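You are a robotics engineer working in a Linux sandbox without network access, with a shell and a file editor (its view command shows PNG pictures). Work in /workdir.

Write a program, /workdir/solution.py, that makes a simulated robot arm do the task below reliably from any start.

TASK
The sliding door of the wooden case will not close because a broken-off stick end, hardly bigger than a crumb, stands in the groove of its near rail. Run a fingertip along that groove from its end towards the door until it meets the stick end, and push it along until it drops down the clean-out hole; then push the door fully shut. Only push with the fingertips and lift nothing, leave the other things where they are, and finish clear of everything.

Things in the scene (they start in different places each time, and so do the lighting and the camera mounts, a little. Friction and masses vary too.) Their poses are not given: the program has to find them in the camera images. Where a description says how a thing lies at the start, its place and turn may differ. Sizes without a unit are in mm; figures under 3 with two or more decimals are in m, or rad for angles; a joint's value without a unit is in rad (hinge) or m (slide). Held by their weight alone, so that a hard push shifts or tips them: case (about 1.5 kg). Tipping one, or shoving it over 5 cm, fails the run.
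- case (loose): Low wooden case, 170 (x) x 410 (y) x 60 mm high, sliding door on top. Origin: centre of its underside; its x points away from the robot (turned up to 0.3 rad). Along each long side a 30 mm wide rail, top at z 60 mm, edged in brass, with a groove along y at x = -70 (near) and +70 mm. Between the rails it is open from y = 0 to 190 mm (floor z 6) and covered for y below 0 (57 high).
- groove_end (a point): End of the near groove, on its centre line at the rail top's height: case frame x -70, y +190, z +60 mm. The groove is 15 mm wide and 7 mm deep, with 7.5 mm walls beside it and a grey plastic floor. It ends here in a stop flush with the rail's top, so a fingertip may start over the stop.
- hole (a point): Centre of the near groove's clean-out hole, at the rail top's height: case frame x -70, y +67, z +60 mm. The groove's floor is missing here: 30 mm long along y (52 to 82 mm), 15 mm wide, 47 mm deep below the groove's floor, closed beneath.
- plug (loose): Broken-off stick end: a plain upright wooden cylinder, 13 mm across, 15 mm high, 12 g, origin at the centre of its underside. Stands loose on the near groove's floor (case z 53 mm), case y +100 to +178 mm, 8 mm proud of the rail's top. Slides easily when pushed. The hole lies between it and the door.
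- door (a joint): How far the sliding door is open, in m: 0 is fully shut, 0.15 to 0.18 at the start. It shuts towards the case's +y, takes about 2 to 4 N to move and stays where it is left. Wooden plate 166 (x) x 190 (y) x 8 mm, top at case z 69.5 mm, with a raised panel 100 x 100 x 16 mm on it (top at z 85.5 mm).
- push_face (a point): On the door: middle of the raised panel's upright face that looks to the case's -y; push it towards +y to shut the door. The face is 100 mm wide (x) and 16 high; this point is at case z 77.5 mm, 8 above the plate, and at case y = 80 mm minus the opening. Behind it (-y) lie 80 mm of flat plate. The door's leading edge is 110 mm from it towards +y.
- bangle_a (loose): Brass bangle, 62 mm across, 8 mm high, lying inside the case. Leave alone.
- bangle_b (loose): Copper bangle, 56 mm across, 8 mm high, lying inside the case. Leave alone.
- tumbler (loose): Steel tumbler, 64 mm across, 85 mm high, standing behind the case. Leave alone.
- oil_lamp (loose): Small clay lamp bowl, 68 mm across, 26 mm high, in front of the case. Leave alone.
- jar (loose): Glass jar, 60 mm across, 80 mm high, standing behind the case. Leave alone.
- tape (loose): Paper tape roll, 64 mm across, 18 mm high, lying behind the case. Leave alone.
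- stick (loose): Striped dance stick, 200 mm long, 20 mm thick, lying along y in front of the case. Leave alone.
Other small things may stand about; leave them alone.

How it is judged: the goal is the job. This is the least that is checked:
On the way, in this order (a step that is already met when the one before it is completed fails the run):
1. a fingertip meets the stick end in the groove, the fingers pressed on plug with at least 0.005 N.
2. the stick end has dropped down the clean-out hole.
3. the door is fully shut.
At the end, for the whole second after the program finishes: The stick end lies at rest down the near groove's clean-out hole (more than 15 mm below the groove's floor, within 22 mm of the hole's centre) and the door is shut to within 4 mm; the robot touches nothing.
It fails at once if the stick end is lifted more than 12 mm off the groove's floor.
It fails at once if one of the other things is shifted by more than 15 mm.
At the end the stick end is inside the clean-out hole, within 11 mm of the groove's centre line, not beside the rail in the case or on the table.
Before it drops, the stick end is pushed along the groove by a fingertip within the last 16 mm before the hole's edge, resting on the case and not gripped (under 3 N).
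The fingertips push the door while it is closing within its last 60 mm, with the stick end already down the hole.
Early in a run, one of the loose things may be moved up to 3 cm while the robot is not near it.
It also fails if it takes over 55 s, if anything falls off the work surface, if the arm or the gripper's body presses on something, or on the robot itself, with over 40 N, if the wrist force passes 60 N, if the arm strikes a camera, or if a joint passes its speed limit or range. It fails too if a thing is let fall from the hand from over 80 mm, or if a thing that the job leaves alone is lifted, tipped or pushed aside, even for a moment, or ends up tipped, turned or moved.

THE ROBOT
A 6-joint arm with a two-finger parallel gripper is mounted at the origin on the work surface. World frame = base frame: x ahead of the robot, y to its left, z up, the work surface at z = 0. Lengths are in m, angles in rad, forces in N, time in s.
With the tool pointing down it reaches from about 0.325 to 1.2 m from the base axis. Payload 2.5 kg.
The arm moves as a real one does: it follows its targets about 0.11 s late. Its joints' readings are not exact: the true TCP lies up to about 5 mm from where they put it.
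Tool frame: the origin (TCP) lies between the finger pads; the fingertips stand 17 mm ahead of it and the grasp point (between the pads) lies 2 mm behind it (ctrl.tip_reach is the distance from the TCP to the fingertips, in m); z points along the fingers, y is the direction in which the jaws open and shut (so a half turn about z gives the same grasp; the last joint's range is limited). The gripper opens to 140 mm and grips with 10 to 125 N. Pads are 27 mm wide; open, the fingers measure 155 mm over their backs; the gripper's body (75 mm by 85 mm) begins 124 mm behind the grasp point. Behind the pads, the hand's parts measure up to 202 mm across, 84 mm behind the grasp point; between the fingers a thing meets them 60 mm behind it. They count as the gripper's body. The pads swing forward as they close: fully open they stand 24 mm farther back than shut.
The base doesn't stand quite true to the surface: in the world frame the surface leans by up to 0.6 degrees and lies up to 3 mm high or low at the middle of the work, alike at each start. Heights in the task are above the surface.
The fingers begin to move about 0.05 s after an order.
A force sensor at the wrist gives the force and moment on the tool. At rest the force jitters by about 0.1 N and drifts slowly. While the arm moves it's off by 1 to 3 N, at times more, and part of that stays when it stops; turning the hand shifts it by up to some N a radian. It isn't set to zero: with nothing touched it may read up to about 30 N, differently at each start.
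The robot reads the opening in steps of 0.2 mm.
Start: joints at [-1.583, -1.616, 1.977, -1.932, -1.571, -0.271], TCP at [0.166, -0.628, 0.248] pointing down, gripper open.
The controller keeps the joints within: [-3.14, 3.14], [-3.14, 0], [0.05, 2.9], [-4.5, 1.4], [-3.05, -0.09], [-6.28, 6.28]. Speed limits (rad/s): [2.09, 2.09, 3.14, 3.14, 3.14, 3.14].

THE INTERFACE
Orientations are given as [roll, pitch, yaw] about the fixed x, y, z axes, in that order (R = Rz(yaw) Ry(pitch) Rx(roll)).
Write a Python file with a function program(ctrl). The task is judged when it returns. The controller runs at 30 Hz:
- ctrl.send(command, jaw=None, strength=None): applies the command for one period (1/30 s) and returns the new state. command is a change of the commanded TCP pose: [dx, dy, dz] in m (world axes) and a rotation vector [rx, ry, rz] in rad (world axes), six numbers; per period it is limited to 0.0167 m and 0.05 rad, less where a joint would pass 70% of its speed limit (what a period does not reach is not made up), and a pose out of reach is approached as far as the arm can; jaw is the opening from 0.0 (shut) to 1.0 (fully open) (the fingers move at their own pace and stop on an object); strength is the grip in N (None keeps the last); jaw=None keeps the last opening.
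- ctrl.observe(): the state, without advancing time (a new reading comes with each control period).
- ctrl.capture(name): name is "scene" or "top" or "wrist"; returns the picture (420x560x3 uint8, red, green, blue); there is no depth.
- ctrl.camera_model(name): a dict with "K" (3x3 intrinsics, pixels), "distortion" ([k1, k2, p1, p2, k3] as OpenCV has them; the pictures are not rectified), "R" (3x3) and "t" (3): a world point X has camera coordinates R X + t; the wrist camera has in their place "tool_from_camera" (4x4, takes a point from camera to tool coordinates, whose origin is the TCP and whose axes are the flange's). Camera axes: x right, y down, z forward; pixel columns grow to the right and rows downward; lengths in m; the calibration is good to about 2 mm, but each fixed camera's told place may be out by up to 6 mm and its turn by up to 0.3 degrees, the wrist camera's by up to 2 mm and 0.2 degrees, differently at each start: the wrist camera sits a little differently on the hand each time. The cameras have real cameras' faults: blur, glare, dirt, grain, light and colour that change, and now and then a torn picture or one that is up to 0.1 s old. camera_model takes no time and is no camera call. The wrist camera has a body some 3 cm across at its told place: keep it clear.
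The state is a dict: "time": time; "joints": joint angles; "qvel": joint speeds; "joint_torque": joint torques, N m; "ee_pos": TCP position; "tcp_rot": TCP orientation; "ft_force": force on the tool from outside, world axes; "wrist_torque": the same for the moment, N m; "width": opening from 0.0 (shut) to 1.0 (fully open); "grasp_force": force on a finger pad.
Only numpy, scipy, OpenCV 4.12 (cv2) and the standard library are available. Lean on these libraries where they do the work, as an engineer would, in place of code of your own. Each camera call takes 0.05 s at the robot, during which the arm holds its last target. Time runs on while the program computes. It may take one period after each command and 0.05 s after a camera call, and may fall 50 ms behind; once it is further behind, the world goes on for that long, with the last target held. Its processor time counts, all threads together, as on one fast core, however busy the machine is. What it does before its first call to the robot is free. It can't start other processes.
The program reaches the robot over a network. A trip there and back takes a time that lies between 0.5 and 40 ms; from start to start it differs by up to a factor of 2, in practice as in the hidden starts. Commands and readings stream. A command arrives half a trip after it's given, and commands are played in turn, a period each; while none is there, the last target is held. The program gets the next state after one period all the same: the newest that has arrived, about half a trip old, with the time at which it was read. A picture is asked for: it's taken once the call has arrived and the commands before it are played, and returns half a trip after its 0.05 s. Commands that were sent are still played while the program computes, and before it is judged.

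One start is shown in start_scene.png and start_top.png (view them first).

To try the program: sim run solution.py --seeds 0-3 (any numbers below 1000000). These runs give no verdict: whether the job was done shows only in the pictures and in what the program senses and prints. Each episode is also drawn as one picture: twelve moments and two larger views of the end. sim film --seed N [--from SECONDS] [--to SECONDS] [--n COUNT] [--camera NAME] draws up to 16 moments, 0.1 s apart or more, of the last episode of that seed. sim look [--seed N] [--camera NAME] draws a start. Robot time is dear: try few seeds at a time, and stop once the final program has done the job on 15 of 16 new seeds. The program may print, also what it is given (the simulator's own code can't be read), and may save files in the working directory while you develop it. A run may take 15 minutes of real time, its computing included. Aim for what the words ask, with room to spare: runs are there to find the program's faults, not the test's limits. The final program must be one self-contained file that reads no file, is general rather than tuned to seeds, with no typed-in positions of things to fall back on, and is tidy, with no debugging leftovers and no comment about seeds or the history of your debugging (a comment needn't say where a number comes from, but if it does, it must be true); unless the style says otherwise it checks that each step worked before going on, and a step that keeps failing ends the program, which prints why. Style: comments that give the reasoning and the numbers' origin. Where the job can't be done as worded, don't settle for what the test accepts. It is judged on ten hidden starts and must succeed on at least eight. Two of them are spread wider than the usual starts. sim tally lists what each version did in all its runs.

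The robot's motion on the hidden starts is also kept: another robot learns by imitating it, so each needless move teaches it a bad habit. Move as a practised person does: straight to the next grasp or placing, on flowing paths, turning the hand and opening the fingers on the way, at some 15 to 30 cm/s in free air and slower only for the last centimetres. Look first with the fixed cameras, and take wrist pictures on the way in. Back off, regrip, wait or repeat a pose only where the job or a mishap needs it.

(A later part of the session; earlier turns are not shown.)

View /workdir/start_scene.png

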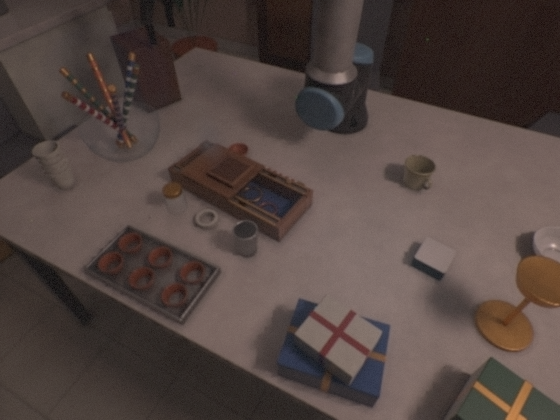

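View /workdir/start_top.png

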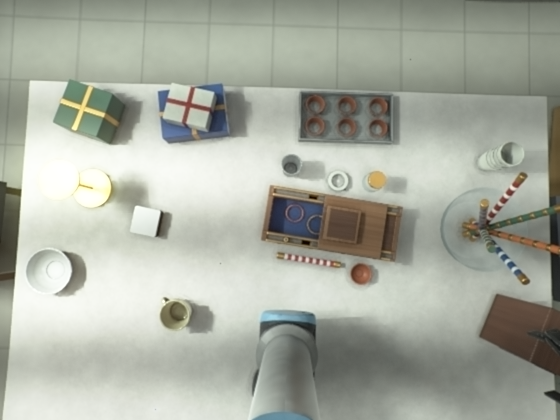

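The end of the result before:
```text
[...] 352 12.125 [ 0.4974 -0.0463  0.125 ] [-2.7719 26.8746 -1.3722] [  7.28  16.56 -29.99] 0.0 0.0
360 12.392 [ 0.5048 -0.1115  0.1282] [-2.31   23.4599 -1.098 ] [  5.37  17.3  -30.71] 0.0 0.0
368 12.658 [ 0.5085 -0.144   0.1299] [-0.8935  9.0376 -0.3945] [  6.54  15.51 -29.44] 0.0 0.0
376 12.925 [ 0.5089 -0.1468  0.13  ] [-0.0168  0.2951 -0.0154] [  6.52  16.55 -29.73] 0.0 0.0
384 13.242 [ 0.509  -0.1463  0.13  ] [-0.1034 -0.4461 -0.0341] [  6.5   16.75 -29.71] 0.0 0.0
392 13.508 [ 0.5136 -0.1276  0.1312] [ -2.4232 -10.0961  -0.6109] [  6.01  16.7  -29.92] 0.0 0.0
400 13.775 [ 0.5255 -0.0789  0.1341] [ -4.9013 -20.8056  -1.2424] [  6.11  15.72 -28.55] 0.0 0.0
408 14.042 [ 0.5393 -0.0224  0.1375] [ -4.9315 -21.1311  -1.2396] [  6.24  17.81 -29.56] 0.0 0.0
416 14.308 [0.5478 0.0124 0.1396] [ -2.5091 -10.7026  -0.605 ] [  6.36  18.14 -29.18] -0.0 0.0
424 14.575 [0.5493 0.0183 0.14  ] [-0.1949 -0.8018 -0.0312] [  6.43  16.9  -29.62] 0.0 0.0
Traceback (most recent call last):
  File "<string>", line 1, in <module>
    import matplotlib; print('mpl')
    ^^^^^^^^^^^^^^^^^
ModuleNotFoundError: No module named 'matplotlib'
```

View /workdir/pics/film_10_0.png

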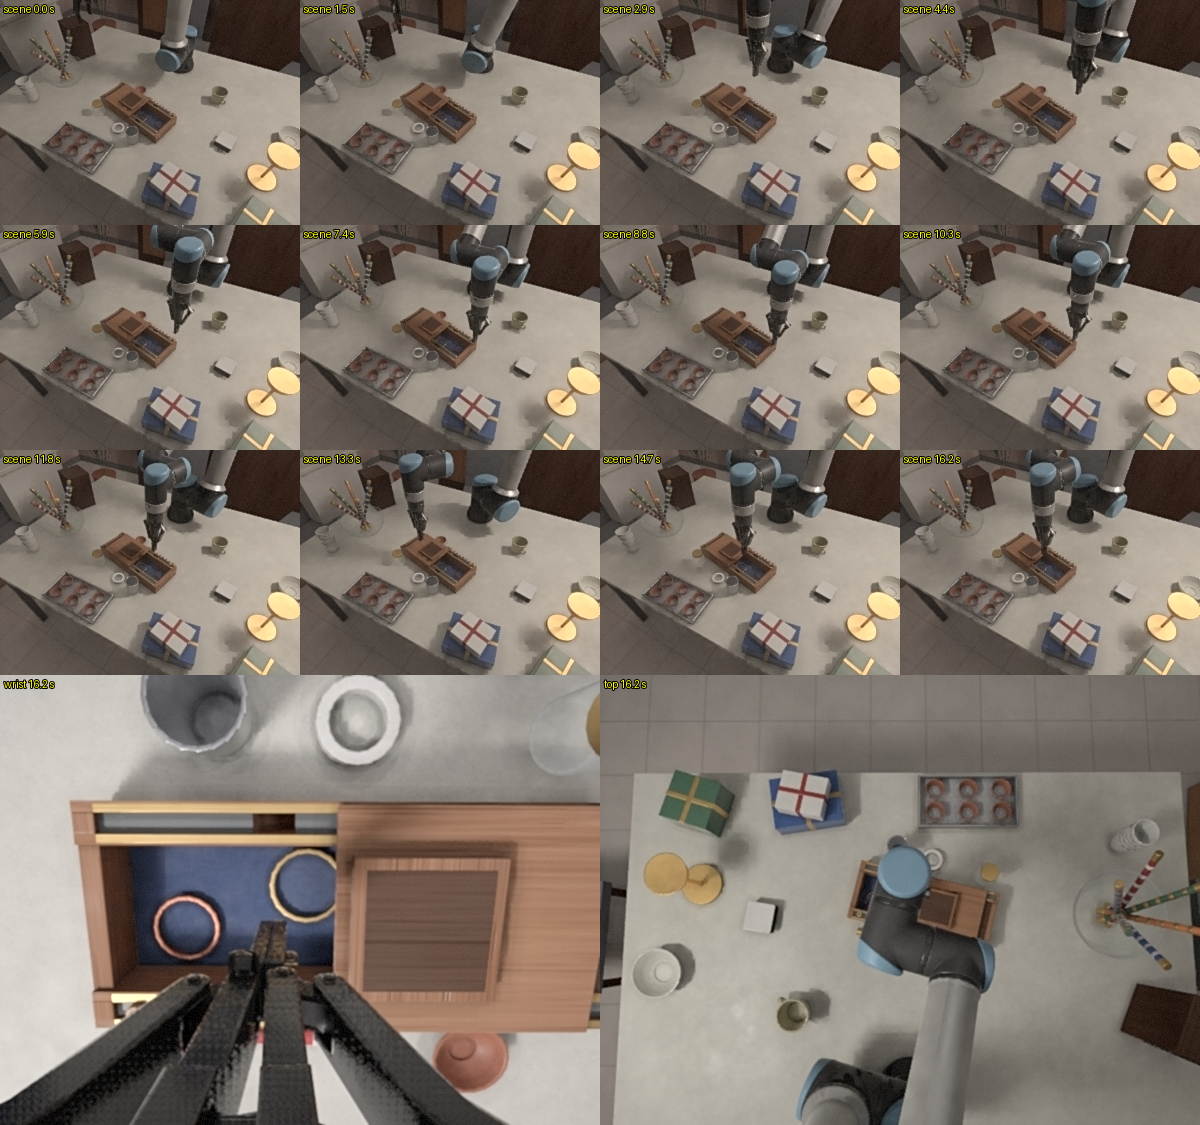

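```bash
cd /workdir; cat > solution.py <<'E'
"""Clear the stick end out of the case's near groove, then push the door shut.

The top camera finds the case to a centimetre or two; wrist pictures on the way
down fix it relative to the hand; a touch on the groove's stop gives the height.
The shut fingers (27 x 15 mm at the tip) do not fit into the 15 mm groove, so
they run along it just above the rail, where the stick end stands 8 mm proud.
Lengths are in m; "case frame" figures are the task description's unless noted.
"""
from dataclasses import dataclass, replace

import cv2
import numpy as np
from scipy.interpolate import BPoly
from scipy.ndimage import gaussian_filter1d
from scipy.optimize import least_squares
from scipy.spatial.transform import Rotation

# ---- The case, in its own frame ----
HALF_X, HALF_Y, RAIL_Z = 0.085, 0.205, 0.060
GROOVE_X, GROOVE_END_Y, GROOVE_WIDTH = -0.070, 0.190, 0.015
OPEN_HALF_X = 0.055                     # inner edge of the 30 mm rails
BRASS_WIDTH = 0.0075                    # the groove's walls are topped with brass
BRASS_X = (-0.08125, -0.05875, 0.05875, 0.08125)
HOLE_Y = 0.067
PLUG_RADIUS, PLUG_TOP_Z = 0.0065, 0.068
DOOR_UNDER_Z, DOOR_TOP_Z, PANEL_TOP_Z = 0.0615, 0.0695, 0.0855
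FACE_SHUT_Y = 0.080                     # the panel's push face with the door shut
PANEL_HALF = 0.050
INLAY_HALF = 0.042                      # the panel's dark inlay, measured in wrist pictures

# ---- The hand and its motion ----
PERIOD = 1 / 30
TIP_HALF = 0.0075                       # half the shut fingers' thickness, from wrist pictures
FREE_SPEED, ACCEL = 0.28, 0.6
LOOK_SPEED = 0.04                       # a picture 0.1 s old is then only 4 mm out
CREEP = 0.010                           # contact is ~20 N/mm and the arm runs 0.11 s late
SWEEP_GAP = 0.003                       # clears the surface's lean (1.4 mm over the run), and
                                        # leaves 5 mm of the stick end to push on
TRIES = 3
UP = np.array([0.0, 0.0, 1.0])


class Failure(Exception):
    """A step that did not work however often it was tried."""


@dataclass(frozen=True)
class Case:
    """Pose of the case's origin in the world frame."""
    x: float
    y: float
    z: float
    yaw: float

    @property
    def axes(self):
        c, s = np.cos(self.yaw), np.sin(self.yaw)
        return np.array([[c, -s, 0], [s, c, 0], [0, 0, 1]])

    def world(self, x, y, z):
        """World points for case coordinates (which may be arrays)."""
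        return np.stack(np.broadcast_arrays(x, y, z), -1) @ self.axes.T + [self.x, self.y, self.z]

    def local(self, point):
        return (point - [self.x, self.y, self.z]) @ self.axes


# ---------------------------------------------------------------- vision

class View:
    """A picture with its camera, which can be sampled at world points."""
    WARM, YELLOW, BRIGHT = range(3)

    def __init__(self, image, model):
        self.model = model
        r, g, b = cv2.split(cv2.GaussianBlur(image.astype(np.float32), (0, 0), 0.9))
        # Colour ratios outlast changes of exposure and shadows; the constant keeps
        # the grain of near-black pixels out of them. Wood and brass are warm, the
        # table and groove floor neutral, the lining cold; brass is the most yellow.
        total = r + g + b + 25
        self.features = cv2.merge([(r - b) / total, (g - b) / total, (r + g) / 510])

    def pixels(self, points):
        m = self.model
        cam = points @ m["R"].T + m["t"]
        ray = cam[..., :2] / cam[..., 2:]
        r2 = (ray ** 2).sum(-1, keepdims=True)
        k1, k2 = m["distortion"][:2]    # these cameras have no other distortion terms
        return ray * (1 + k1 * r2 + k2 * r2 ** 2) * np.diag(m["K"])[:2] + m["K"][:2, 2]

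    def sample(self, points):
        """Features at a 2-D array of world points; NaN outside the picture."""
        return cv2.remap(self.features, self.pixels(points).astype(np.float32), None,
                         cv2.INTER_LINEAR, borderValue=(np.nan,) * 3)


def case_pattern(x, y):
    """Rough warmth and yellowness of the case from above, with the door open."""
    pattern = np.zeros(x.shape + (2,), np.float32)
    pattern[(abs(x) < HALF_X) & (abs(y) < HALF_Y)] = (0.8, 0.3)
    uncovered = (y > 0.025) & (y < GROOVE_END_Y)      # the door's edge starts at y 10 to 40 mm
    pattern[uncovered & (abs(x) < OPEN_HALF_X)] = (-0.6, -0.4)
    off_groove = abs(abs(x) + GROOVE_X)
    pattern[uncovered & (off_groove < GROOVE_WIDTH / 2 + BRASS_WIDTH)] = (1.0, 0.9)
    pattern[uncovered & (off_groove < GROOVE_WIDTH / 2)] = (0.0, 0.0)
    return pattern


def match_case(view, guess, reach, turns, step, y_span):
    """Best fit of the pattern's part y_span within (x, y) reach of a guess, and its score."""
    xs = np.arange(-HALF_X - 0.04, HALF_X + 0.04, step)
    ys = np.arange(*y_span, step)
    nx, ny = (int(r / step) for r in reach)
    x, y = np.meshgrid(xs[0] + step * np.arange(-nx, len(xs) + nx),
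                       ys[0] + step * np.arange(-ny, len(ys) + ny), indexing="ij")
    plan = np.nan_to_num(view.sample(guess.world(x, y, RAIL_Z))[..., :2])
    x, y = np.meshgrid(xs, ys, indexing="ij")
    best_score, best = -1.0, guess
    for turn in turns:
        c, s = np.cos(turn), np.sin(turn)
        pattern = case_pattern(c * x + s * y, c * y - s * x)
        _, score, _, (j, i) = cv2.minMaxLoc(cv2.matchTemplate(plan, pattern, cv2.TM_CCOEFF_NORMED))
        if score > best_score:
            origin = guess.world((i - nx) * step, (j - ny) * step, 0.0)
            best_score, best = score, Case(*origin, guess.yaw + turn)
    return best, best_score


SCAN_STEP = 0.0005


def scan(view, case, points, axis, reach, channel):
    """Feature profiles through case-frame points along a case axis, and their offsets.

    Each is the mean of a band 8 mm wide, which evens out grain.
    """
    offsets = np.arange(-reach, reach + SCAN_STEP / 2, SCAN_STEP)
    along, across = np.eye(3)[axis], np.eye(3)[1 - axis]
    lines = points[:, None] + offsets[:, None] * along
    band = [view.sample(case.world(*np.moveaxis(lines + side * across, -1, 0)))[..., channel]
            for side in np.linspace(-0.004, 0.004, 5)]
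    return offsets, np.mean(band, axis=0)


def peaks(offsets, response, floor):
    """Offset of each row's maximum; NaN where it is weak, out of view or at the row's end."""
    response = np.nan_to_num(response, nan=-1.0)
    index = response.argmax(axis=1)
    good = (response.max(axis=1) > floor) & (response.min(axis=1) > -1.0) \
        & (index > 0) & (index < len(offsets) - 1)
    return np.where(good, offsets[index], np.nan)


def find_edges(view, case, points, sign, reach):
    """Offsets along case y from points to where the warmth rises (sign 1) or falls (-1)."""
    offsets, profile = scan(view, case, points, 1, reach, View.WARM)
    slope = gaussian_filter1d(profile, 2, axis=1, order=1, mode="nearest")
    return peaks(offsets, sign * slope, floor=0.002)


def find_brass(view, case, points):
    """Offsets along case x from points to the middle of a brass strip."""
    offsets, profile = scan(view, case, points, 0, 0.012, View.YELLOW)
    # A strip stands out against both its flanks; blur and glare leave its middle in place.
    smooth = gaussian_filter1d(profile, 3, axis=1, mode="nearest")
    flank = int(0.006 / SCAN_STEP)
    ridge = smooth[:, flank:-flank] - (smooth[:, :-2 * flank] + smooth[:, 2 * flank:]) / 2
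    return peaks(offsets[flank:-flank], ridge, floor=0.01)


def row(y, z, half_x, count):
    return np.array([(x, y, z) for x in np.linspace(-half_x, half_x, count)])


def fit_case(view, guess):
    """Fit the pose to the brass strips and the case's +y end; None if they do not agree."""
    brass = np.array([(x, y, RAIL_Z) for x in BRASS_X for y in np.linspace(0.05, 0.18, 11)])
    end = row(HALF_Y, RAIL_Z, 0.05, 11)
    points = np.vstack([brass, end])
    is_end = np.arange(len(points)) >= len(brass)
    normals = np.eye(3)[is_end.astype(int)]
    camera = -view.model["R"].T @ view.model["t"]
    case = guess
    for _ in range(2):
        offsets = np.r_[find_brass(view, case, brass), find_edges(view, case, end, -1, 0.008)]
        seen = np.isfinite(offsets)
        rays = case.world(*(points + offsets[:, None] * normals)[seen].T) - camera

        def misfit(pose):
            trial = Case(*pose)
            hits = camera + rays * ((trial.z + RAIL_Z - camera[2]) / rays[:, 2:])
            error = ((trial.local(hits) - points[seen]) * normals[seen]).sum(axis=1)
            # The height shows only in the rails' spacing: with one rail in view it is kept.
            return np.r_[error, 0.1 * (trial.z - guess.z)]

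        fit = least_squares(misfit, [case.x, case.y, case.z, case.yaw],
                            loss="soft_l1", f_scale=0.0005, x_scale=[1, 1, 1, 10], max_nfev=15)
        case = Case(*fit.x)
    agrees = abs(fit.fun[:-1]) < 0.0015
    enough = (agrees & is_end[seen]).sum() >= 6 and (agrees & ~is_end[seen]).sum() >= 14
    return case if enough and agrees.mean() > 0.7 else None


def locate_case(view, guess):
    """The case in a wrist picture of its open end, or None."""
    # 5 cm of reach: 3 cm that it may have been moved, plus the top camera's and the arm's errors.
    rough, score = match_case(view, guess, (0.05, 0.05), np.linspace(-0.12, 0.12, 9),
                              0.0025, (0.045, 0.24))
    return fit_case(view, rough) if score > 0.4 else None


def door_opening(view, case):
    """Opening from where the blue lining vanishes under the door, or None."""
    usual = 0.165
    edge = find_edges(view, case, row(GROOVE_END_Y - usual, DOOR_UNDER_Z, 0.035, 9), -1, 0.03)
    return usual - np.nanmedian(edge) if np.isfinite(edge).sum() >= 4 else None


def door_gap(view, case):
    """Opening of a nearly shut door, from its inlay's distance to the case's end, or None."""
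    centre = FACE_SHUT_Y + PANEL_HALF
    edges = [find_edges(view, case, row(y, z, 0.03, 7) + [0.008, 0, 0], sign, 0.012)
             for y, z, sign in ((HALF_Y, RAIL_Z, -1), (centre - INLAY_HALF, PANEL_TOP_Z, -1),
                                (centre + INLAY_HALF, PANEL_TOP_Z, 1))]
    if min(np.isfinite(edge).sum() for edge in edges) < 4:
        return None
    end, rear, front = np.nanmedian(edges, axis=1)
    return end - (rear + front) / 2


def find_plug(view, case):
    """Case y of the stick end's pale top if it stands in the near groove, else None."""
    step = 0.001
    ys = np.arange(0.045, GROOVE_END_Y, step)
    x, y = np.meshgrid(GROOVE_X + np.arange(-0.008, 0.0081, step), ys, indexing="ij")
    strip = np.nan_to_num(view.sample(case.world(x, y, PLUG_TOP_Z))[..., View.BRIGHT])
    radius = np.hypot(*np.mgrid[-6:7, -9:10]) * step
    ring = ((radius > 0.003) & (radius < PLUG_RADIUS)).astype(np.float32)
    _, score, _, (j, _) = cv2.minMaxLoc(cv2.matchTemplate(strip, ring, cv2.TM_CCOEFF_NORMED))
    return ys[j + 9] if score > 0.5 else None


# ---------------------------------------------------------------- motion

class Hand:
    """Moves the shut fingers' tip, pointing down, along smooth paths."""

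    def __init__(self, ctrl):
        self.ctrl = ctrl
        self.state = ctrl.observe()
        self.target = self.tip
        self.turn = Rotation.from_euler("xyz", self.state["tcp_rot"])
        self.speed = 0.0

    @property
    def tip(self):
        return self.state["ee_pos"] - self.ctrl.tip_reach * UP

    @property
    def force(self):
        return self.state["ft_force"]

    def step(self, target, turn=None):
        turn = self.turn if turn is None else turn
        command = np.r_[target - self.target, (turn * self.turn.inv()).as_rotvec()]
        self.state = self.ctrl.send(command, jaw=0.0, strength=20)
        self.target, self.turn = target, turn

    def glide(self, points, speed=FREE_SPEED, end_speed=0.0, yaw=None, limit=12.0):
        """Follow the Bezier curve with these control points; False if something stops it.

        The limit (N) lies above the door's 4 N plus the sensor's 3 N of error in motion.
        """
        curve = BPoly(np.array([self.target, *points])[:, None], [0, 1])(np.linspace(0, 1, 150))
        chords = np.diff(curve, axis=0)
        lengths = np.linalg.norm(chords, axis=1) + 1e-9
        distance = np.r_[0, np.cumsum(lengths)]
        bend = np.linalg.norm(np.diff(chords / lengths[:, None], axis=0), axis=1) / lengths[1:]
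        # The fastest speeds that keep within ACCEL both in bends and along the path.
        caps = np.r_[self.speed, np.minimum(speed, np.sqrt(ACCEL / (bend + 1e-6))), end_speed]
        speeds = np.sqrt((caps ** 2 + 2 * ACCEL * abs(distance[:, None] - distance)).min(axis=1))
        times = np.r_[0, np.cumsum(2 * lengths / (speeds[1:] + speeds[:-1]))]
        ticks = np.linspace(0, times[-1], int(np.ceil(times[-1] / PERIOD)) + 1)[1:]

        start, rest = self.turn, self.force
        goal = start if yaw is None else Rotation.from_euler("xyz", [np.pi, 0, yaw])
        swing = (goal * start.inv()).as_rotvec()
        for tick in ticks:
            target = np.array([np.interp(tick, times, axis) for axis in curve.T])
            share = np.interp(tick, times, distance) / distance[-1]
            self.step(target, Rotation.from_rotvec(swing * share) * start)
            if np.linalg.norm(self.force - rest) > limit:
                self.speed = 0.0
                self.step(self.tip)
                return False
        self.speed = end_speed
        return True

    def travel(self, points, **options):
        """A glide through what should be free air."""
        if not self.glide(points, **options):
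            raise Failure("the hand met something on its way")

    def creep(self, direction, reach, rise):
        """Creep until the resistance grows by rise (N); where the tip was then, or None."""
        resistance, contact = [], None
        for _ in range(int(reach / (CREEP * PERIOD))):
            self.step(self.target + direction * CREEP * PERIOD)
            resistance.append(-self.force @ direction)
            # The median passes over the jolt of braking into the creep.
            if len(resistance) > 3 and resistance[-1] - np.median(resistance) > rise:
                contact = self.tip
                self.step(contact)      # drop the lead that the target has on the arm
                break
        self.speed = 0.0
        return contact

    def look(self):
        """A wrist picture, placed midway between the readings before and after it."""
        before = self.state
        image = self.ctrl.capture("wrist")
        self.state = self.ctrl.observe()
        readings = (before, self.state)
        tool = np.eye(4)
        tool[:3, :3] = Rotation.from_euler("xyz", [s["tcp_rot"] for s in readings]).mean().as_matrix()
        tool[:3, 3] = np.mean([s["ee_pos"] for s in readings], axis=0)
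        model = self.ctrl.camera_model("wrist")
        to_camera = np.linalg.inv(tool @ model["tool_from_camera"])
        return View(image, {**model, "R": to_camera[:3, :3], "t": to_camera[:3, 3]})


# ---------------------------------------------------------------- the job

START_Y = 0.201     # on the stop, with the fingers 9 mm clear of the stick end's farthest place


def survey(ctrl):
    """Rough pose of the case from the top camera, searched over the arm's front workspace."""
    for _ in range(TRIES):
        view = View(ctrl.capture("top"), ctrl.camera_model("top"))
        case, score = match_case(view, Case(0.6, 0.0, 0.0, 0.0), (0.3, 0.45),
                                 np.linspace(-0.48, 0.48, 25), 0.005, (-0.24, 0.24))
        if score > 0.5:
            return case
    raise Failure("the top camera does not show the case")


def sight_case(hand, guess):
    """Pose of the case and the picture it came from; torn or unclear ones are retaken."""
    for _ in range(2 * TRIES):
        view = hand.look()
        case = locate_case(view, guess)
        if case is not None:
            return case, view
        hand.speed = 0.0
    raise Failure("the wrist camera does not show the case's rails")


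def approach(hand, case):
    """Come down over the groove's stop; returns the case's pose and the door's opening."""
    # From 13 cm above the rail the wrist camera has both rails and the door's edge in view.
    high = case.world(GROOVE_X, START_Y, RAIL_Z + 0.13)
    # The path keeps its height, and bows out where a straight one would come near
    # the arm's inner limit of reach (0.325 m).
    middle = (hand.target + high) / 2
    middle[:2] *= max(1.0, 0.45 / np.linalg.norm(middle[:2]))
    middle[2] = hand.target[2] + 0.03
    above = high + 0.05 * UP
    hand.travel([middle, above, above, high], end_speed=LOOK_SPEED, yaw=case.yaw)
    case, view = sight_case(hand, case)
    opening = door_opening(view, case)

    # A second picture close up, where the hand is too near for the case to be moved unseen.
    low = case.world(GROOVE_X, START_Y, RAIL_Z + 0.035)
    hand.travel([hand.target - 0.02 * UP, low + 0.05 * UP, low + 0.03 * UP, low],
                speed=0.18, end_speed=LOOK_SPEED, yaw=case.yaw)
    return sight_case(hand, case)[0], opening


def touch_stop(hand, case):
    """Touch the groove's stop; returns the pose with the height that the arm reads there."""
    # The pictures give the height to within some 4 mm.
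    near = case.world(GROOVE_X, START_Y, RAIL_Z + 0.007)
    hand.travel([near + 0.015 * UP, near], speed=0.1, end_speed=CREEP, yaw=case.yaw)
    contact = hand.creep(-UP, reach=0.016, rise=2.5)
    if contact is None:
        raise Failure("the fingertips did not find the groove's stop")
    return replace(case, z=contact[2] - RAIL_Z)


def clear_groove(hand, case):
    """Push the stick end down the hole, and rise to where the groove can be seen."""
    # The last push leaves the stick end's centre 3 mm past the hole's, 5 mm short of its far wall.
    last_y = HOLE_Y - 0.003 + PLUG_RADIUS + TIP_HALF
    height = RAIL_Z + SWEEP_GAP
    start = case.world(GROOVE_X, START_Y, height)
    end = case.world(GROOVE_X, last_y, height)
    for attempt in range(TRIES):
        if attempt:
            hand.travel([start + 0.04 * UP, start + 0.03 * UP, start], speed=0.15)
        else:
            hand.glide([start], limit=np.inf)       # unloading the stop is a change of force too
        # Tipping the stick end over by a knock would take some 0.2 m/s.
        hand.glide([end], speed=0.06)
        # From 45 mm up the camera sees the groove past the fingertips.
        hand.travel([hand.target + 0.045 * UP], end_speed=LOOK_SPEED)
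        view = hand.look()
        if find_plug(view, case) is None:
            return view
        print("the stick end is still in the groove")
    raise Failure("the stick end will not go down the hole")


def shut_door(hand, case, opening):
    """Push the raised panel until the door meets its stop, then withdraw and check."""
    height = DOOR_TOP_Z + 0.007         # 7 mm over the plate, 9 mm of the panel to push on
    shut_y = FACE_SHUT_Y - TIP_HALF
    for _ in range(TRIES):
        behind = case.world(0.0, shut_y - opening - 0.018, height)
        over = behind + 0.045 * UP
        hand.travel([hand.target + 0.01 * UP, over, over, behind], speed=0.22)
        hand.glide([case.world(0.0, shut_y - opening + 0.002, height)], speed=0.06, end_speed=0.05)
        # The case is held by its weight alone, so the door meets its stop at a creep.
        if hand.glide([case.world(0.0, shut_y - 0.005, height)], speed=0.15, end_speed=CREEP):
            hand.creep(case.axes[:, 1], reach=0.011, rise=2.0)
        back = hand.target - 0.012 * case.axes[:, 1]
        hand.glide([back, back + 0.09 * UP], limit=np.inf)
        gap = door_gap(hand.look(), case)
        if gap is None or gap < 0.003:
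            return
        opening = gap
        print(f"the door is still {1000 * gap:.0f} mm open")
    raise Failure("the door will not shut")


def program(ctrl):
    hand = Hand(ctrl)
    try:
        case, opening = approach(hand, survey(ctrl))
        case = touch_stop(hand, case)
        view = clear_groove(hand, case)
        shut_door(hand, case, opening)
        print("done: the stick end is down the hole and the door is shut")
    except Failure as failure:
        print("stopped:", failure)
E
cat > off.py <<'E'
import glob,pickle,time,numpy as np,cv2
from solution import *
np.set_printoptions(precision=4,suppress=True)
class F:
    def __init__(s,p): s.p=p
    def capture(s,n): return s.p['top']
    def camera_model(s,n): return s.p['top_m']
for f in sorted(glob.glob('d/p_*')):
    p=pickle.load(open(f,'rb')); t=time.time()
    print(match_case(View(p['top'],p['top_m']), Case(0.6, 0.0, 0.0, 0.0), (0.3, 0.45),np.linspace(-0.48, 0.48, 25), 0.005, (-0.24, 0.24)),time.time()-t)
for f in sorted(glob.glob('d/q_*')):
    p=pickle.load(open(f,'rb')); g=Case(p['c'][0],p['c'][1],0,p['c'][2]); print(g)
    for k in (0,1,2,4,5,7):
        im,s=p['pics'][k]; T=np.eye(4); T[:3,:3]=Rotation.from_euler('xyz',s['tcp_rot']).as_matrix(); T[:3,3]=s['ee_pos']
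        C=np.linalg.inv(T@p['wm']['tool_from_camera']); t=time.process_time(); v=View(im,{**p['wm'],'R':C[:3,:3],'t':C[:3,3]})
        r,sc=match_case(v, g, (0.05, 0.05), np.linspace(-0.12, 0.12, 9),0.0025, (0.045, 0.24)); t1=time.process_time()-t
        c=fit_case(v,r); t=time.process_time()-t
        print(k,round(sc,2),np.array([r.x,r.y,r.z,r.yaw]),c and np.array([c.x,c.y,c.z,c.yaw]),round(t1,3),round(t,3),c and (door_opening(v,c),find_plug(v,c)))
        if c: g=c
        if k==7:
            o=door_opening(v,g); pts=row(.13-o,PANEL_TOP_Z,.03,7)
            print('inlay',find_edges(v,g,pts-[0,.042,0],-1,.012),find_edges(v,g,pts+[0,.042,0],1,.012))
E
python3 off.py
```

```text
(Case(x=np.float64(0.5349999999999999), y=np.float64(-0.04), z=np.float64(0.0), yaw=np.float64(-0.24)), 0.7570152878761292) 0.07890963554382324
(Case(x=np.float64(0.5599999999999999), y=np.float64(-0.035), z=np.float64(0.0), yaw=np.float64(-0.19999999999999996)), 0.773505449295044) 0.07427763938903809
(Case(x=np.float64(0.525), y=np.float64(-0.03), z=np.float64(0.0), yaw=np.float64(-0.19999999999999996)), 0.795566201210022) 0.07307648658752441
(Case(x=np.float64(0.565), y=np.float64(-0.1), z=np.float64(0.0), yaw=np.float64(0.040000000000000036)), 0.784929633140564) 0.07256221771240234
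(Case(x=np.float64(0.5), y=np.float64(0.01), z=np.float64(0.0), yaw=np.float64(-0.03999999999999998)), 0.7860450148582458) 0.0725717544555664
(Case(x=np.float64(0.5449999999999999), y=np.float64(0.125), z=np.float64(0.0), yaw=np.float64(-0.12)), 0.769034206867218) 0.07180523872375488
(Case(x=np.float64(0.5), y=np.float64(0.025), z=np.float64(0.0), yaw=np.float64(-0.12)), 0.7950106859207153) 0.07338523864746094
Case(x=np.float64(0.4950000000000003), y=np.float64(0.010000000000000564), z=0, yaw=np.float64(-2.220446049250313e-16))
0 0.7 [ 0.5     0.0075  0.     -0.03  ] [ 0.4991  0.007  -0.0034 -0.0342] 0.018 0.026 (np.float64(0.16499999999999998), np.float64(0.10300000000000005))
1 0.64 [ 0.4991  0.007  -0.0034 -0.0342] [ 0.4953  0.0082 -0.019  -0.0401] 0.016 0.022 (np.float64(0.16799999999999998), np.float64(0.09800000000000005))
2 0.66 [ 0.4953  0.0082 -0.019  -0.0401] [ 0.4956  0.0081 -0.0159 -0.0377] 0.016 0.022 (None, np.float64(0.09800000000000005))
4 0.65 [ 0.4981  0.008  -0.0159 -0.0377] [ 0.4957  0.008  -0.0146 -0.043 ] 0.016 0.022 (None, np.float64(0.09800000000000005))
5 0.59 [ 0.4982  0.0079 -0.0146 -0.043 ] [ 0.4949  0.0133 -0.0193 -0.0407] 0.016 0.022 (np.float64(0.1825), np.float64(0.10000000000000005))
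7 0.66 [ 0.4999  0.0131 -0.0193 -0.0407] [ 0.4973  0.0078 -0.0088 -0.0438] 0.016 0.024 (np.float64(0.174), np.float64(0.10600000000000005))
inlay [-0.003  -0.003  -0.003  -0.003  -0.0025 -0.0025 -0.0025] [-0.002  -0.0015 -0.0015 -0.0015 -0.0015 -0.0015 -0.0015]
Case(x=np.float64(0.5350000000000004), y=np.float64(-0.03999999999999948), z=0, yaw=np.float64(-0.2400000000000001))
0 0.72 [ 0.5271 -0.0406  0.     -0.24  ] [ 0.5254 -0.0418 -0.0036 -0.2375] 0.016 0.023 (np.float64(0.16499999999999998), np.float64(0.1720000000000001))
1 0.63 [ 0.5279 -0.0424 -0.0036 -0.2375] [ 0.52   -0.0396 -0.0236 -0.2389] 0.015 0.023 (np.float64(0.17049999999999998), np.float64(0.1700000000000001))
2 0.62 [ 0.5224 -0.0402 -0.0236 -0.2389] [ 0.5189 -0.0394 -0.0227 -0.2395] 0.016 0.023 (None, np.float64(0.1700000000000001))
4 0.61 [ 0.5213 -0.04   -0.0227 -0.2395] [ 0.5182 -0.0391 -0.0231 -0.2462] 0.016 0.023 (None, np.float64(0.1690000000000001))
5 0.56 [ 0.5231 -0.0506 -0.0231 -0.2462] [ 0.5212 -0.0515 -0.0123 -0.2557] 0.016 0.024 (np.float64(0.15549999999999997), None)
7 0.46 [ 0.5224 -0.057  -0.0123 -0.2557] [ 0.5212 -0.0518 -0.0106 -0.2516] 0.016 0.024 (np.float64(0.15399999999999997), None)
inlay [-0.0035 -0.01   -0.0095 -0.01   -0.01   -0.0105 -0.0105] [0.0085 0.009  0.009  0.009  0.009  0.009  0.009 ]
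```

```bash
cd /workdir; cat > off2.py <<'E'
import glob,pickle,time,numpy as np,cv2
from solution import *
o=[]
for f,g in zip(sorted(glob.glob('d/q_*')),[Case(0.4991,0.007,-0.004,-0.0342),Case(0.5254,-0.0418,-0.004,-0.2375)]):
    p=pickle.load(open(f,'rb')); r=[]
    for k in (0,1,2,7):
        im,s=p['pics'][k]; T=np.eye(4); T[:3,:3]=Rotation.from_euler('xyz',s['tcp_rot']).as_matrix(); T[:3,3]=s['ee_pos']
        C=np.linalg.inv(T@p['wm']['tool_from_camera']); v=View(im,{**p['wm'],'R':C[:3,:3],'t':C[:3,3]})
        x,y=np.meshgrid(np.arange(.1,-.1,-.0005),np.arange(.22,0,-.0005),indexing='ij')
        a=cv2.remap(im,v.pixels(g.world(x,y,.06)).astype(np.float32),None,cv2.INTER_CUBIC)
        for X in (-.085,-.0775,-.0625,-.055,.055,.0625,.0775,.085): a[int(round((.1-X)/.0005)),::4]=(0,255,0)
        for Y in (.205,.19,.082,.052): a[::4,int(round((.22-Y)/.0005))]=(0,255,0)
        r.append(a)
    o.append(np.hstack(r))
cv2.imwrite('pics/o.png',np.vstack(o)[...,::-1])
E
python3 off2.py
```

View /workdir/pics/o.png

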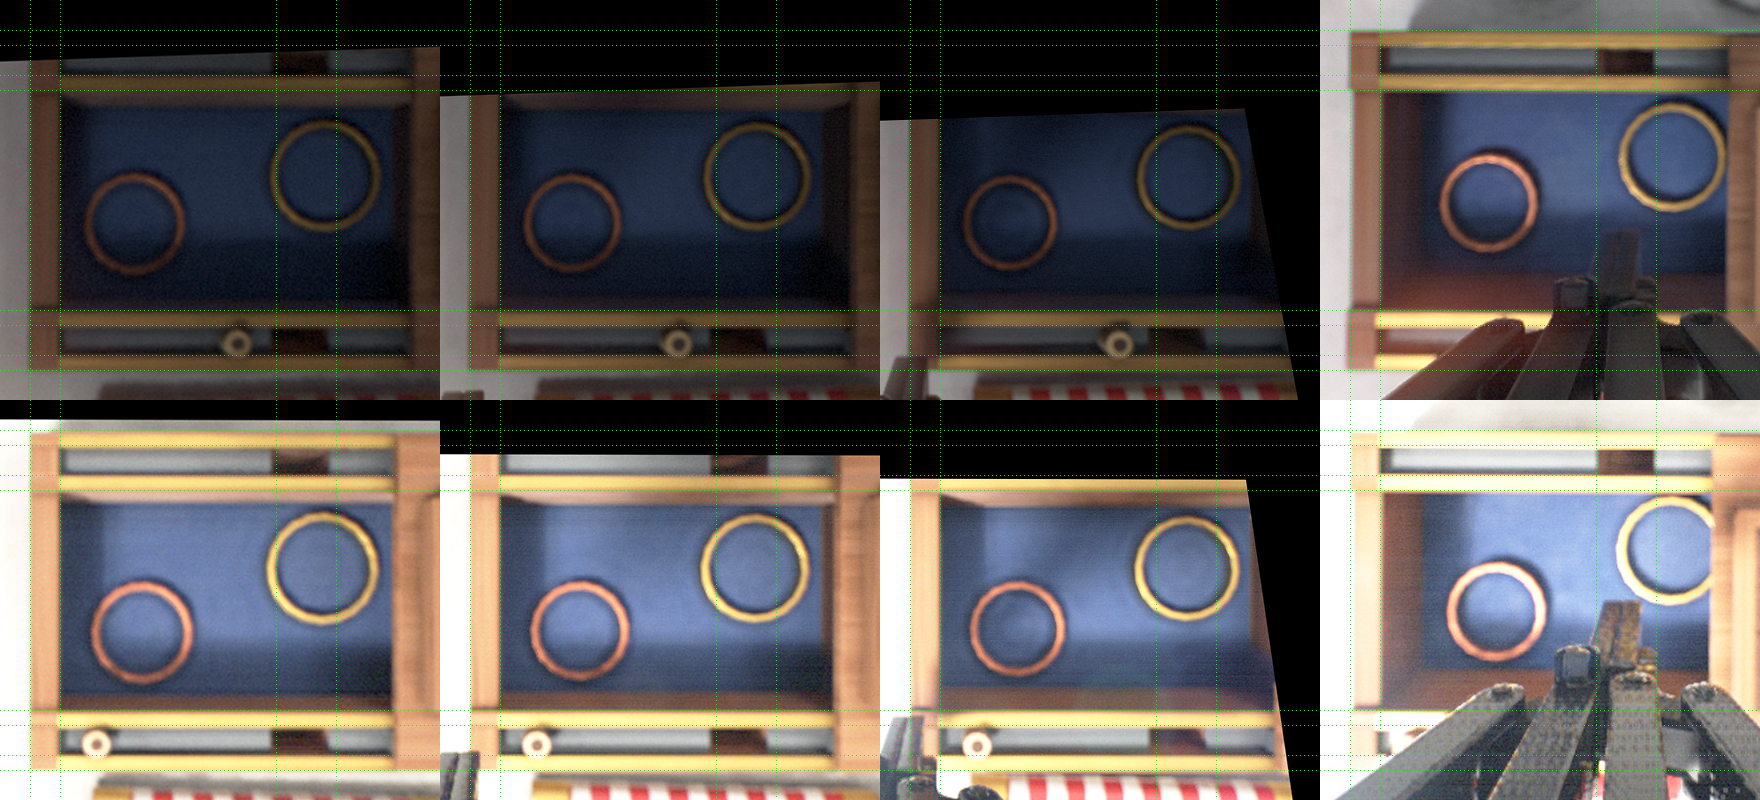

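```bash
cd /workdir; python3 - <<'E'
s=open('solution.py').read()
def rep(a,b):
    global s
    assert s.count(a)==1,a
    s=s.replace(a,b)
rep('''        rays = case.world(*(points + offsets[:, None] * normals)[seen].T) - camera
''','''        rays = case.world(*(points + offsets[:, None] * normals)[seen].T) - camera
        # The height shows in the spacing of the rails; without the far one it is held.
        hold = 0.1 if (seen & ~is_end & (points[:, 0] > 0)).sum() >= 8 else 10.0
''')
rep('''            # The height shows only in the rails' spacing: with one rail in view it is kept.
            return np.r_[error, 0.1 * (trial.z - guess.z)]''','''            return np.r_[error, hold * (trial.z - guess.z)]''')
rep('''    """Opening from where the blue lining vanishes under the door, or None."""
''','''    """Opening from where the blue lining vanishes under the door, or None.

    The camera must be near the door's edge: from farther off it sees the wall beneath.
    """
''')
rep('''def sight_case(hand, guess):
    """Pose of the case and the picture it came from; torn or unclear ones are retaken."""
    for _ in range(2 * TRIES):
        view = hand.look()
        case = locate_case(view, guess)
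        if case is not None:
            return case, view
        hand.speed = 0.0
    raise Failure("the wrist camera does not show the case's rails")
''','''def sight(hand, measure, case, view=None):
    """Measure something in a wrist picture; a torn or unclear one is taken again."""
    for _ in range(2 * TRIES):
        result = measure(view or hand.look(), case)
        if result is not None:
            return result
        view, hand.speed = None, 0.0
    raise Failure(f"{measure.__name__} found nothing in the wrist pictures")
''')
rep("returns the case's pose and the door's opening.","returns the case's pose.")
rep('''    # From 13 cm above the rail the wrist camera has both rails and the door's edge in view.
    high = case.world(GROOVE_X, START_Y, RAIL_Z + 0.13)''','''    # From 14 cm up and a little inside the near rail the wrist camera sees both rails.
    high = case.world(GROOVE_X + 0.01, START_Y, RAIL_Z + 0.14)''')
rep('''    case, view = sight_case(hand, case)
    opening = door_opening(view, case)
''','''    case = sight(hand, locate_case, case)
''')
rep("return sight_case(hand, case)[0], opening","return sight(hand, locate_case, case)")
rep('''    # The pictures give the height to within some 4 mm.
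    near = case.world(GROOVE_X, START_Y, RAIL_Z + 0.007)''','''    # The pictures' height may be 6 mm out: 2 from the camera's place, 4 from a late picture.
    near = case.world(GROOVE_X, START_Y, RAIL_Z + 0.008)''')
rep("reach=0.016","reach=0.02")
rep('''        gap = door_gap(hand.look(), case)
        if gap is None or gap < 0.003:
            return
        opening = gap
        print(f"the door is still {1000 * gap:.0f} mm open")''','''        opening = sight(hand, door_gap, case)
        if opening < 0.003:
            return
        print(f"the door is still {1000 * opening:.0f} mm open")''')
rep("case, opening = approach(hand, survey(ctrl))","case = approach(hand, survey(ctrl))")
rep("shut_door(hand, case, opening)\n        print","shut_door(hand, case, sight(hand, door_opening, case, view))\n        print")
open('solution.py','w').write(s)
E
cat > tail.py <<'E'

import pickle as _pk, time as _tm
_L=dict(states=[],views=[],ev=[])
def _wrap(name):
    f=globals()[name]
    def g(*a,**k):
        r=f(*a,**k)
        if name in('locate_case','door_opening','door_gap','find_plug'): _L['views'].append((name,a[0].raw,a[0].model,tuple(vars(a[1]).values())))
        t=_L['states'][-1][1]['time'] if _L['states'] else 0
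        print('%.2f'%t,name,np.round(list(vars(r).values()),4) if isinstance(r,Case) else ('view' if isinstance(r,View) else r)); return r
    g.__name__=name; globals()[name]=g
for _n in ['survey','locate_case','door_opening','door_gap','find_plug','touch_stop']: _wrap(_n)
_vi=View.__init__
def _i(s,im,m):
    _vi(s,im,m); s.raw=im
    if 'top' not in _L: _L['top']=(im,m)
View.__init__=_i
_st=Hand.step
def _s(s,*a):
    _st(s,*a); _L['states'].append((s.target,s.state))
Hand.step=_s
_cr=Hand.creep
def _c(s,d,**k):
    p=s.target; n=len(_L['states']); r=_cr(s,d,**k); _L['ev'].append((n,len(_L['states']),d)); print('creep',None if r is None else round((r-p)@d*1000,1)); return r
Hand.creep=_c
_prog=program
def program(ctrl):
    _prog(ctrl); n='/workdir/d/r_%d.pkl'%(_tm.time()*1000); print(n); _pk.dump(_L,open(n,'wb'))
E
cat > run.sh <<'E'
cat solution.py tail.py > dev.py; sim run dev.py --seeds $1
E
sh run.sh 0-2
```

```text
seed 0: ran (14.82 s, 0.09 s of it while the program computed)
  peaks (forces smoothed over 0.04 s; joint_speed as a share of its limit): {'wrist_N': 9.19, 'joint_speed': 0.33}
  printed:
    0.00 survey [ 0.535 -0.04   0.    -0.24 ]
    3.88 locate_case [ 0.5252 -0.0414 -0.0082 -0.2357]
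    4.76 locate_case [ 0.5254 -0.0421 -0.0082 -0.2375]
    creep 4.0
    5.74 touch_stop [ 0.5254 -0.0421 -0.0042 -0.2375]
    8.57 find_plug None
    8.57 door_opening 0.16499999999999998
    creep 7.7
    13.47 door_gap -0.0030000000000000027
    done: the stick end is down the hole and the door is shut
    /workdir/d/r_1799214061504.pkl
seed 1: ran (14.92 s, 0.09 s of it while the program computed)
  peaks (forces smoothed over 0.04 s; joint_speed as a share of its limit): {'wrist_N': 11.7, 'joint_speed': 0.36}
  printed:
    0.00 survey [ 0.5   0.01  0.   -0.04]
    3.91 locate_case [ 0.4997  0.0076 -0.0054 -0.0327]
    4.76 locate_case [ 0.4987  0.0071 -0.0054 -0.0388]
    creep 7.0
    6.04 touch_stop [ 0.4987  0.0071 -0.0043 -0.0388]
    8.88 find_plug None
    8.88 door_opening 0.173
    creep 4.7
    13.57 door_gap -0.003500000000000003
    done: the stick end is down the hole and the door is shut
    /workdir/d/r_1799214061147.pkl
seed 2: ran (14.62 s, 0.1 s of it while the program computed)
  peaks (forces smoothed over 0.04 s; joint_speed as a share of its limit): {'wrist_N': 10.62, 'joint_speed': 0.33}
  printed:
    0.00 survey [ 0.525 -0.03   0.    -0.2  ]
    3.88 locate_case [ 0.5212 -0.0302 -0.0079 -0.2009]
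    4.77 locate_case [ 0.52   -0.0298 -0.0079 -0.2076]
    creep 4.3
    5.78 touch_stop [ 0.52   -0.0298 -0.0042 -0.2076]
    8.62 find_plug None
    8.62 door_opening 0.15699999999999997
    creep 6.4
    13.28 door_gap -0.003500000000000003
    done: the stick end is down the hole and the door is shut
    /workdir/d/r_1799214060974.pkl
seed 0 drawn, picture: /workdir/pics/film_13_0.png
seed 1 drawn, picture: /workdir/pics/film_13_1.png
seed 2 drawn, picture: /workdir/pics/film_13_2.png
3 run
```

View /workdir/pics/film_13_0.png

```bash
cd /workdir; cat > show.py <<'E'
import glob,pickle,sys,numpy as np,cv2
from solution import *
fs=sorted(glob.glob('d/r_*'))[-int(sys.argv[1]):]; o=[]
np.set_printoptions(precision=1,suppress=True,linewidth=220)
for f in fs:
    L=pickle.load(open(f,'rb')); d={v[0]:v for v in L['views']}; r=[]
    for v in (L['views'][0],d['locate_case'],d['find_plug'],d['door_gap']):
        im=v[1].copy(); V=View(im,v[2]); r.append(cv2.resize(im,(480,360)))
    cv2.putText(r[0],f[-10:-4],(5,20),0,.6,(0,255,0),2); o.append(np.hstack(r))
    a,b,dd=L['ev'][-1]; S=L['states']; c=Case(*d['door_gap'][3])
    F=np.array([-s['ft_force']@dd for _,s in S]); Y=np.array([c.local(s['ee_pos'])[1] for _,s in S])*1000
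    print(f); print(' F',(F-np.median(F[a-90:a-60]))[a-12:b+6]); print(' Y',Y[a-12:b+6])
for k in range(0,len(o),4): cv2.imwrite(f'pics/s{k//4}.png',np.vstack(o[k:k+4])[...,::-1])
E
python3 show.py 3
```

View /workdir/pics/s0.png

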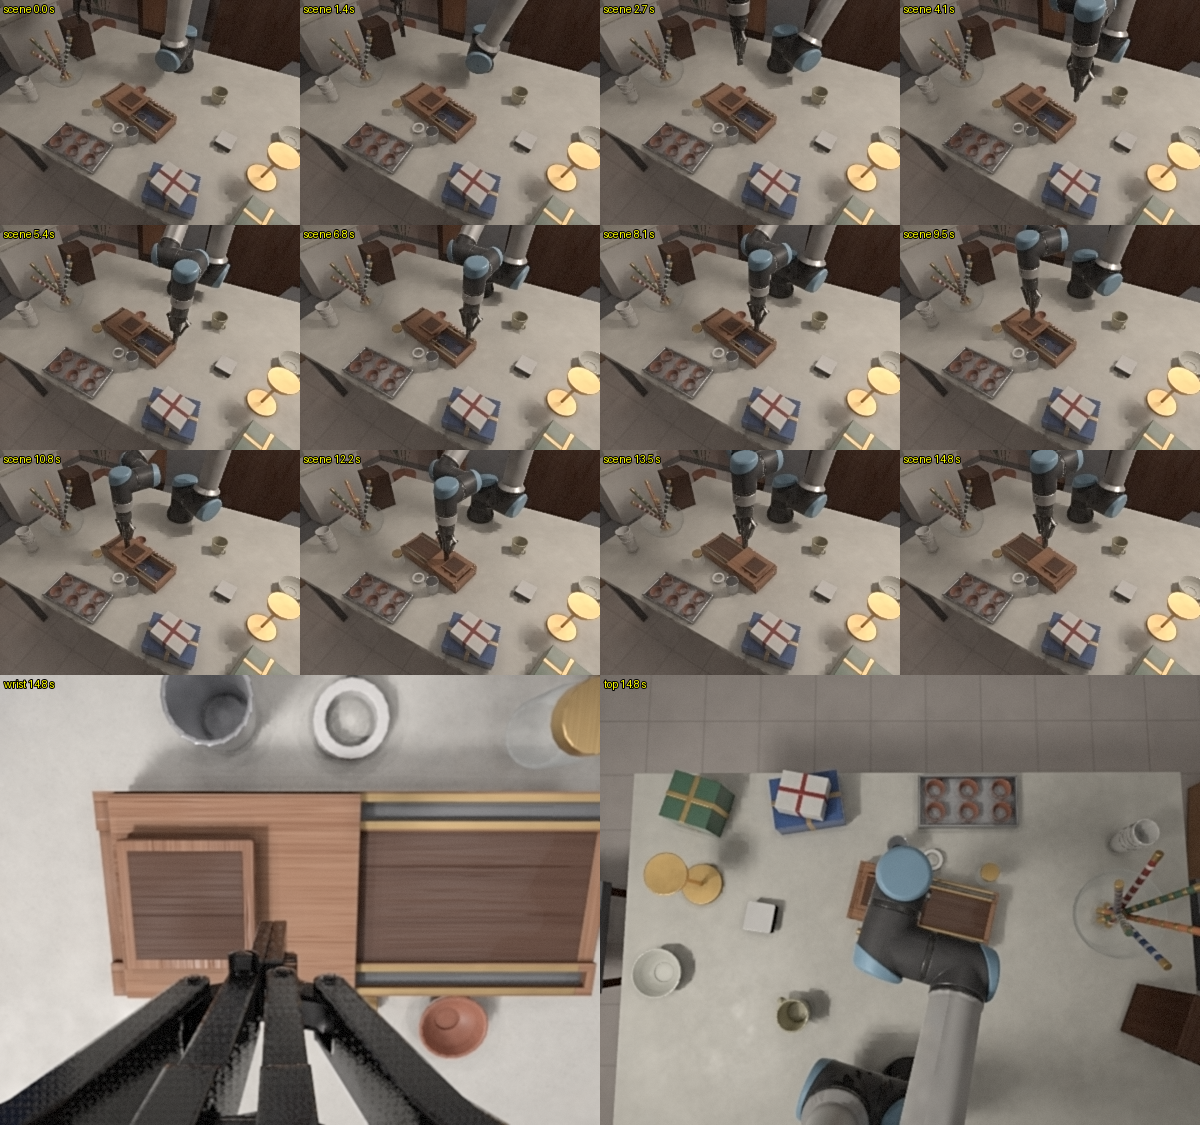

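```text
d/r_1799214060974.pkl
 F [ 3.5  3.   4.5  3.4  2.9  2.7  2.3  2.9  2.1  1.6  1.7  1.9  1.2  1.4  1.9  2.3  2.6  2.4  2.3  2.5  2.3  2.5  2.5  2.3  2.4  2.3  2.3  2.6  2.6  2.8  2.4  2.5  2.4  2.3  5.7  3.6  3.5  1.2 -0.1  0.5  0.4  0.4]
 Y [13.3 18.2 23.2 28.2 33.2 38.2 43.1 47.8 52.1 55.9 59.1 61.8 63.8 65.3 66.3 67.1 67.7 68.2 68.6 68.9 69.3 69.6 70.  70.3 70.6 71.  71.3 71.6 72.  72.3 72.6 73.  73.3 73.7 73.9 74.2 74.1 74.  73.7 73.1 72.2 71.1]
d/r_1799214061147.pkl
 F [ 2.7  2.   2.8  2.6  2.1  2.9  3.4  2.8  1.8  0.9  0.6  1.1  0.8  1.1  1.2  1.5  1.9  2.4  2.3  2.4  2.4  2.1  2.1  2.2  2.1  1.9  2.1  2.1  2.1  4.8  4.1  3.1  0.8 -0.4 -0.6 -0.4 -0.3]
 Y [14.7 19.6 24.5 29.3 34.2 39.1 43.9 48.4 52.6 56.3 59.4 61.9 63.9 65.3 66.3 67.1 67.6 68.1 68.5 68.9 69.3 69.6 69.9 70.3 70.6 71.  71.3 71.6 72.  72.2 72.5 72.4 72.3 72.  71.4 70.5 69.5]
d/r_1799214061504.pkl
 F [ 3.1  3.   3.4  3.   2.9  3.   2.   1.9  2.1  2.   1.9  1.6  1.7  1.3  1.8  2.   1.9  2.   1.9  2.1  2.2  2.   2.   2.   2.   2.1  1.8  1.8  1.8  1.6  1.7  1.8  1.8  1.5  1.6  3.6  3.6  3.7  3.9  3.4  2.6  0.3 -0.6
 -0.8 -0.4 -0.2]
 Y [14.  18.9 23.9 28.8 33.7 38.7 43.5 48.1 52.3 56.1 59.3 61.9 63.8 65.3 66.3 67.1 67.7 68.1 68.5 68.9 69.3 69.6 70.  70.3 70.6 71.  71.3 71.6 72.  72.3 72.6 73.  73.3 73.6 74.  74.3 74.5 74.8 75.2 75.5 75.4 75.3 74.9
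 74.3 73.4 72.3]
```

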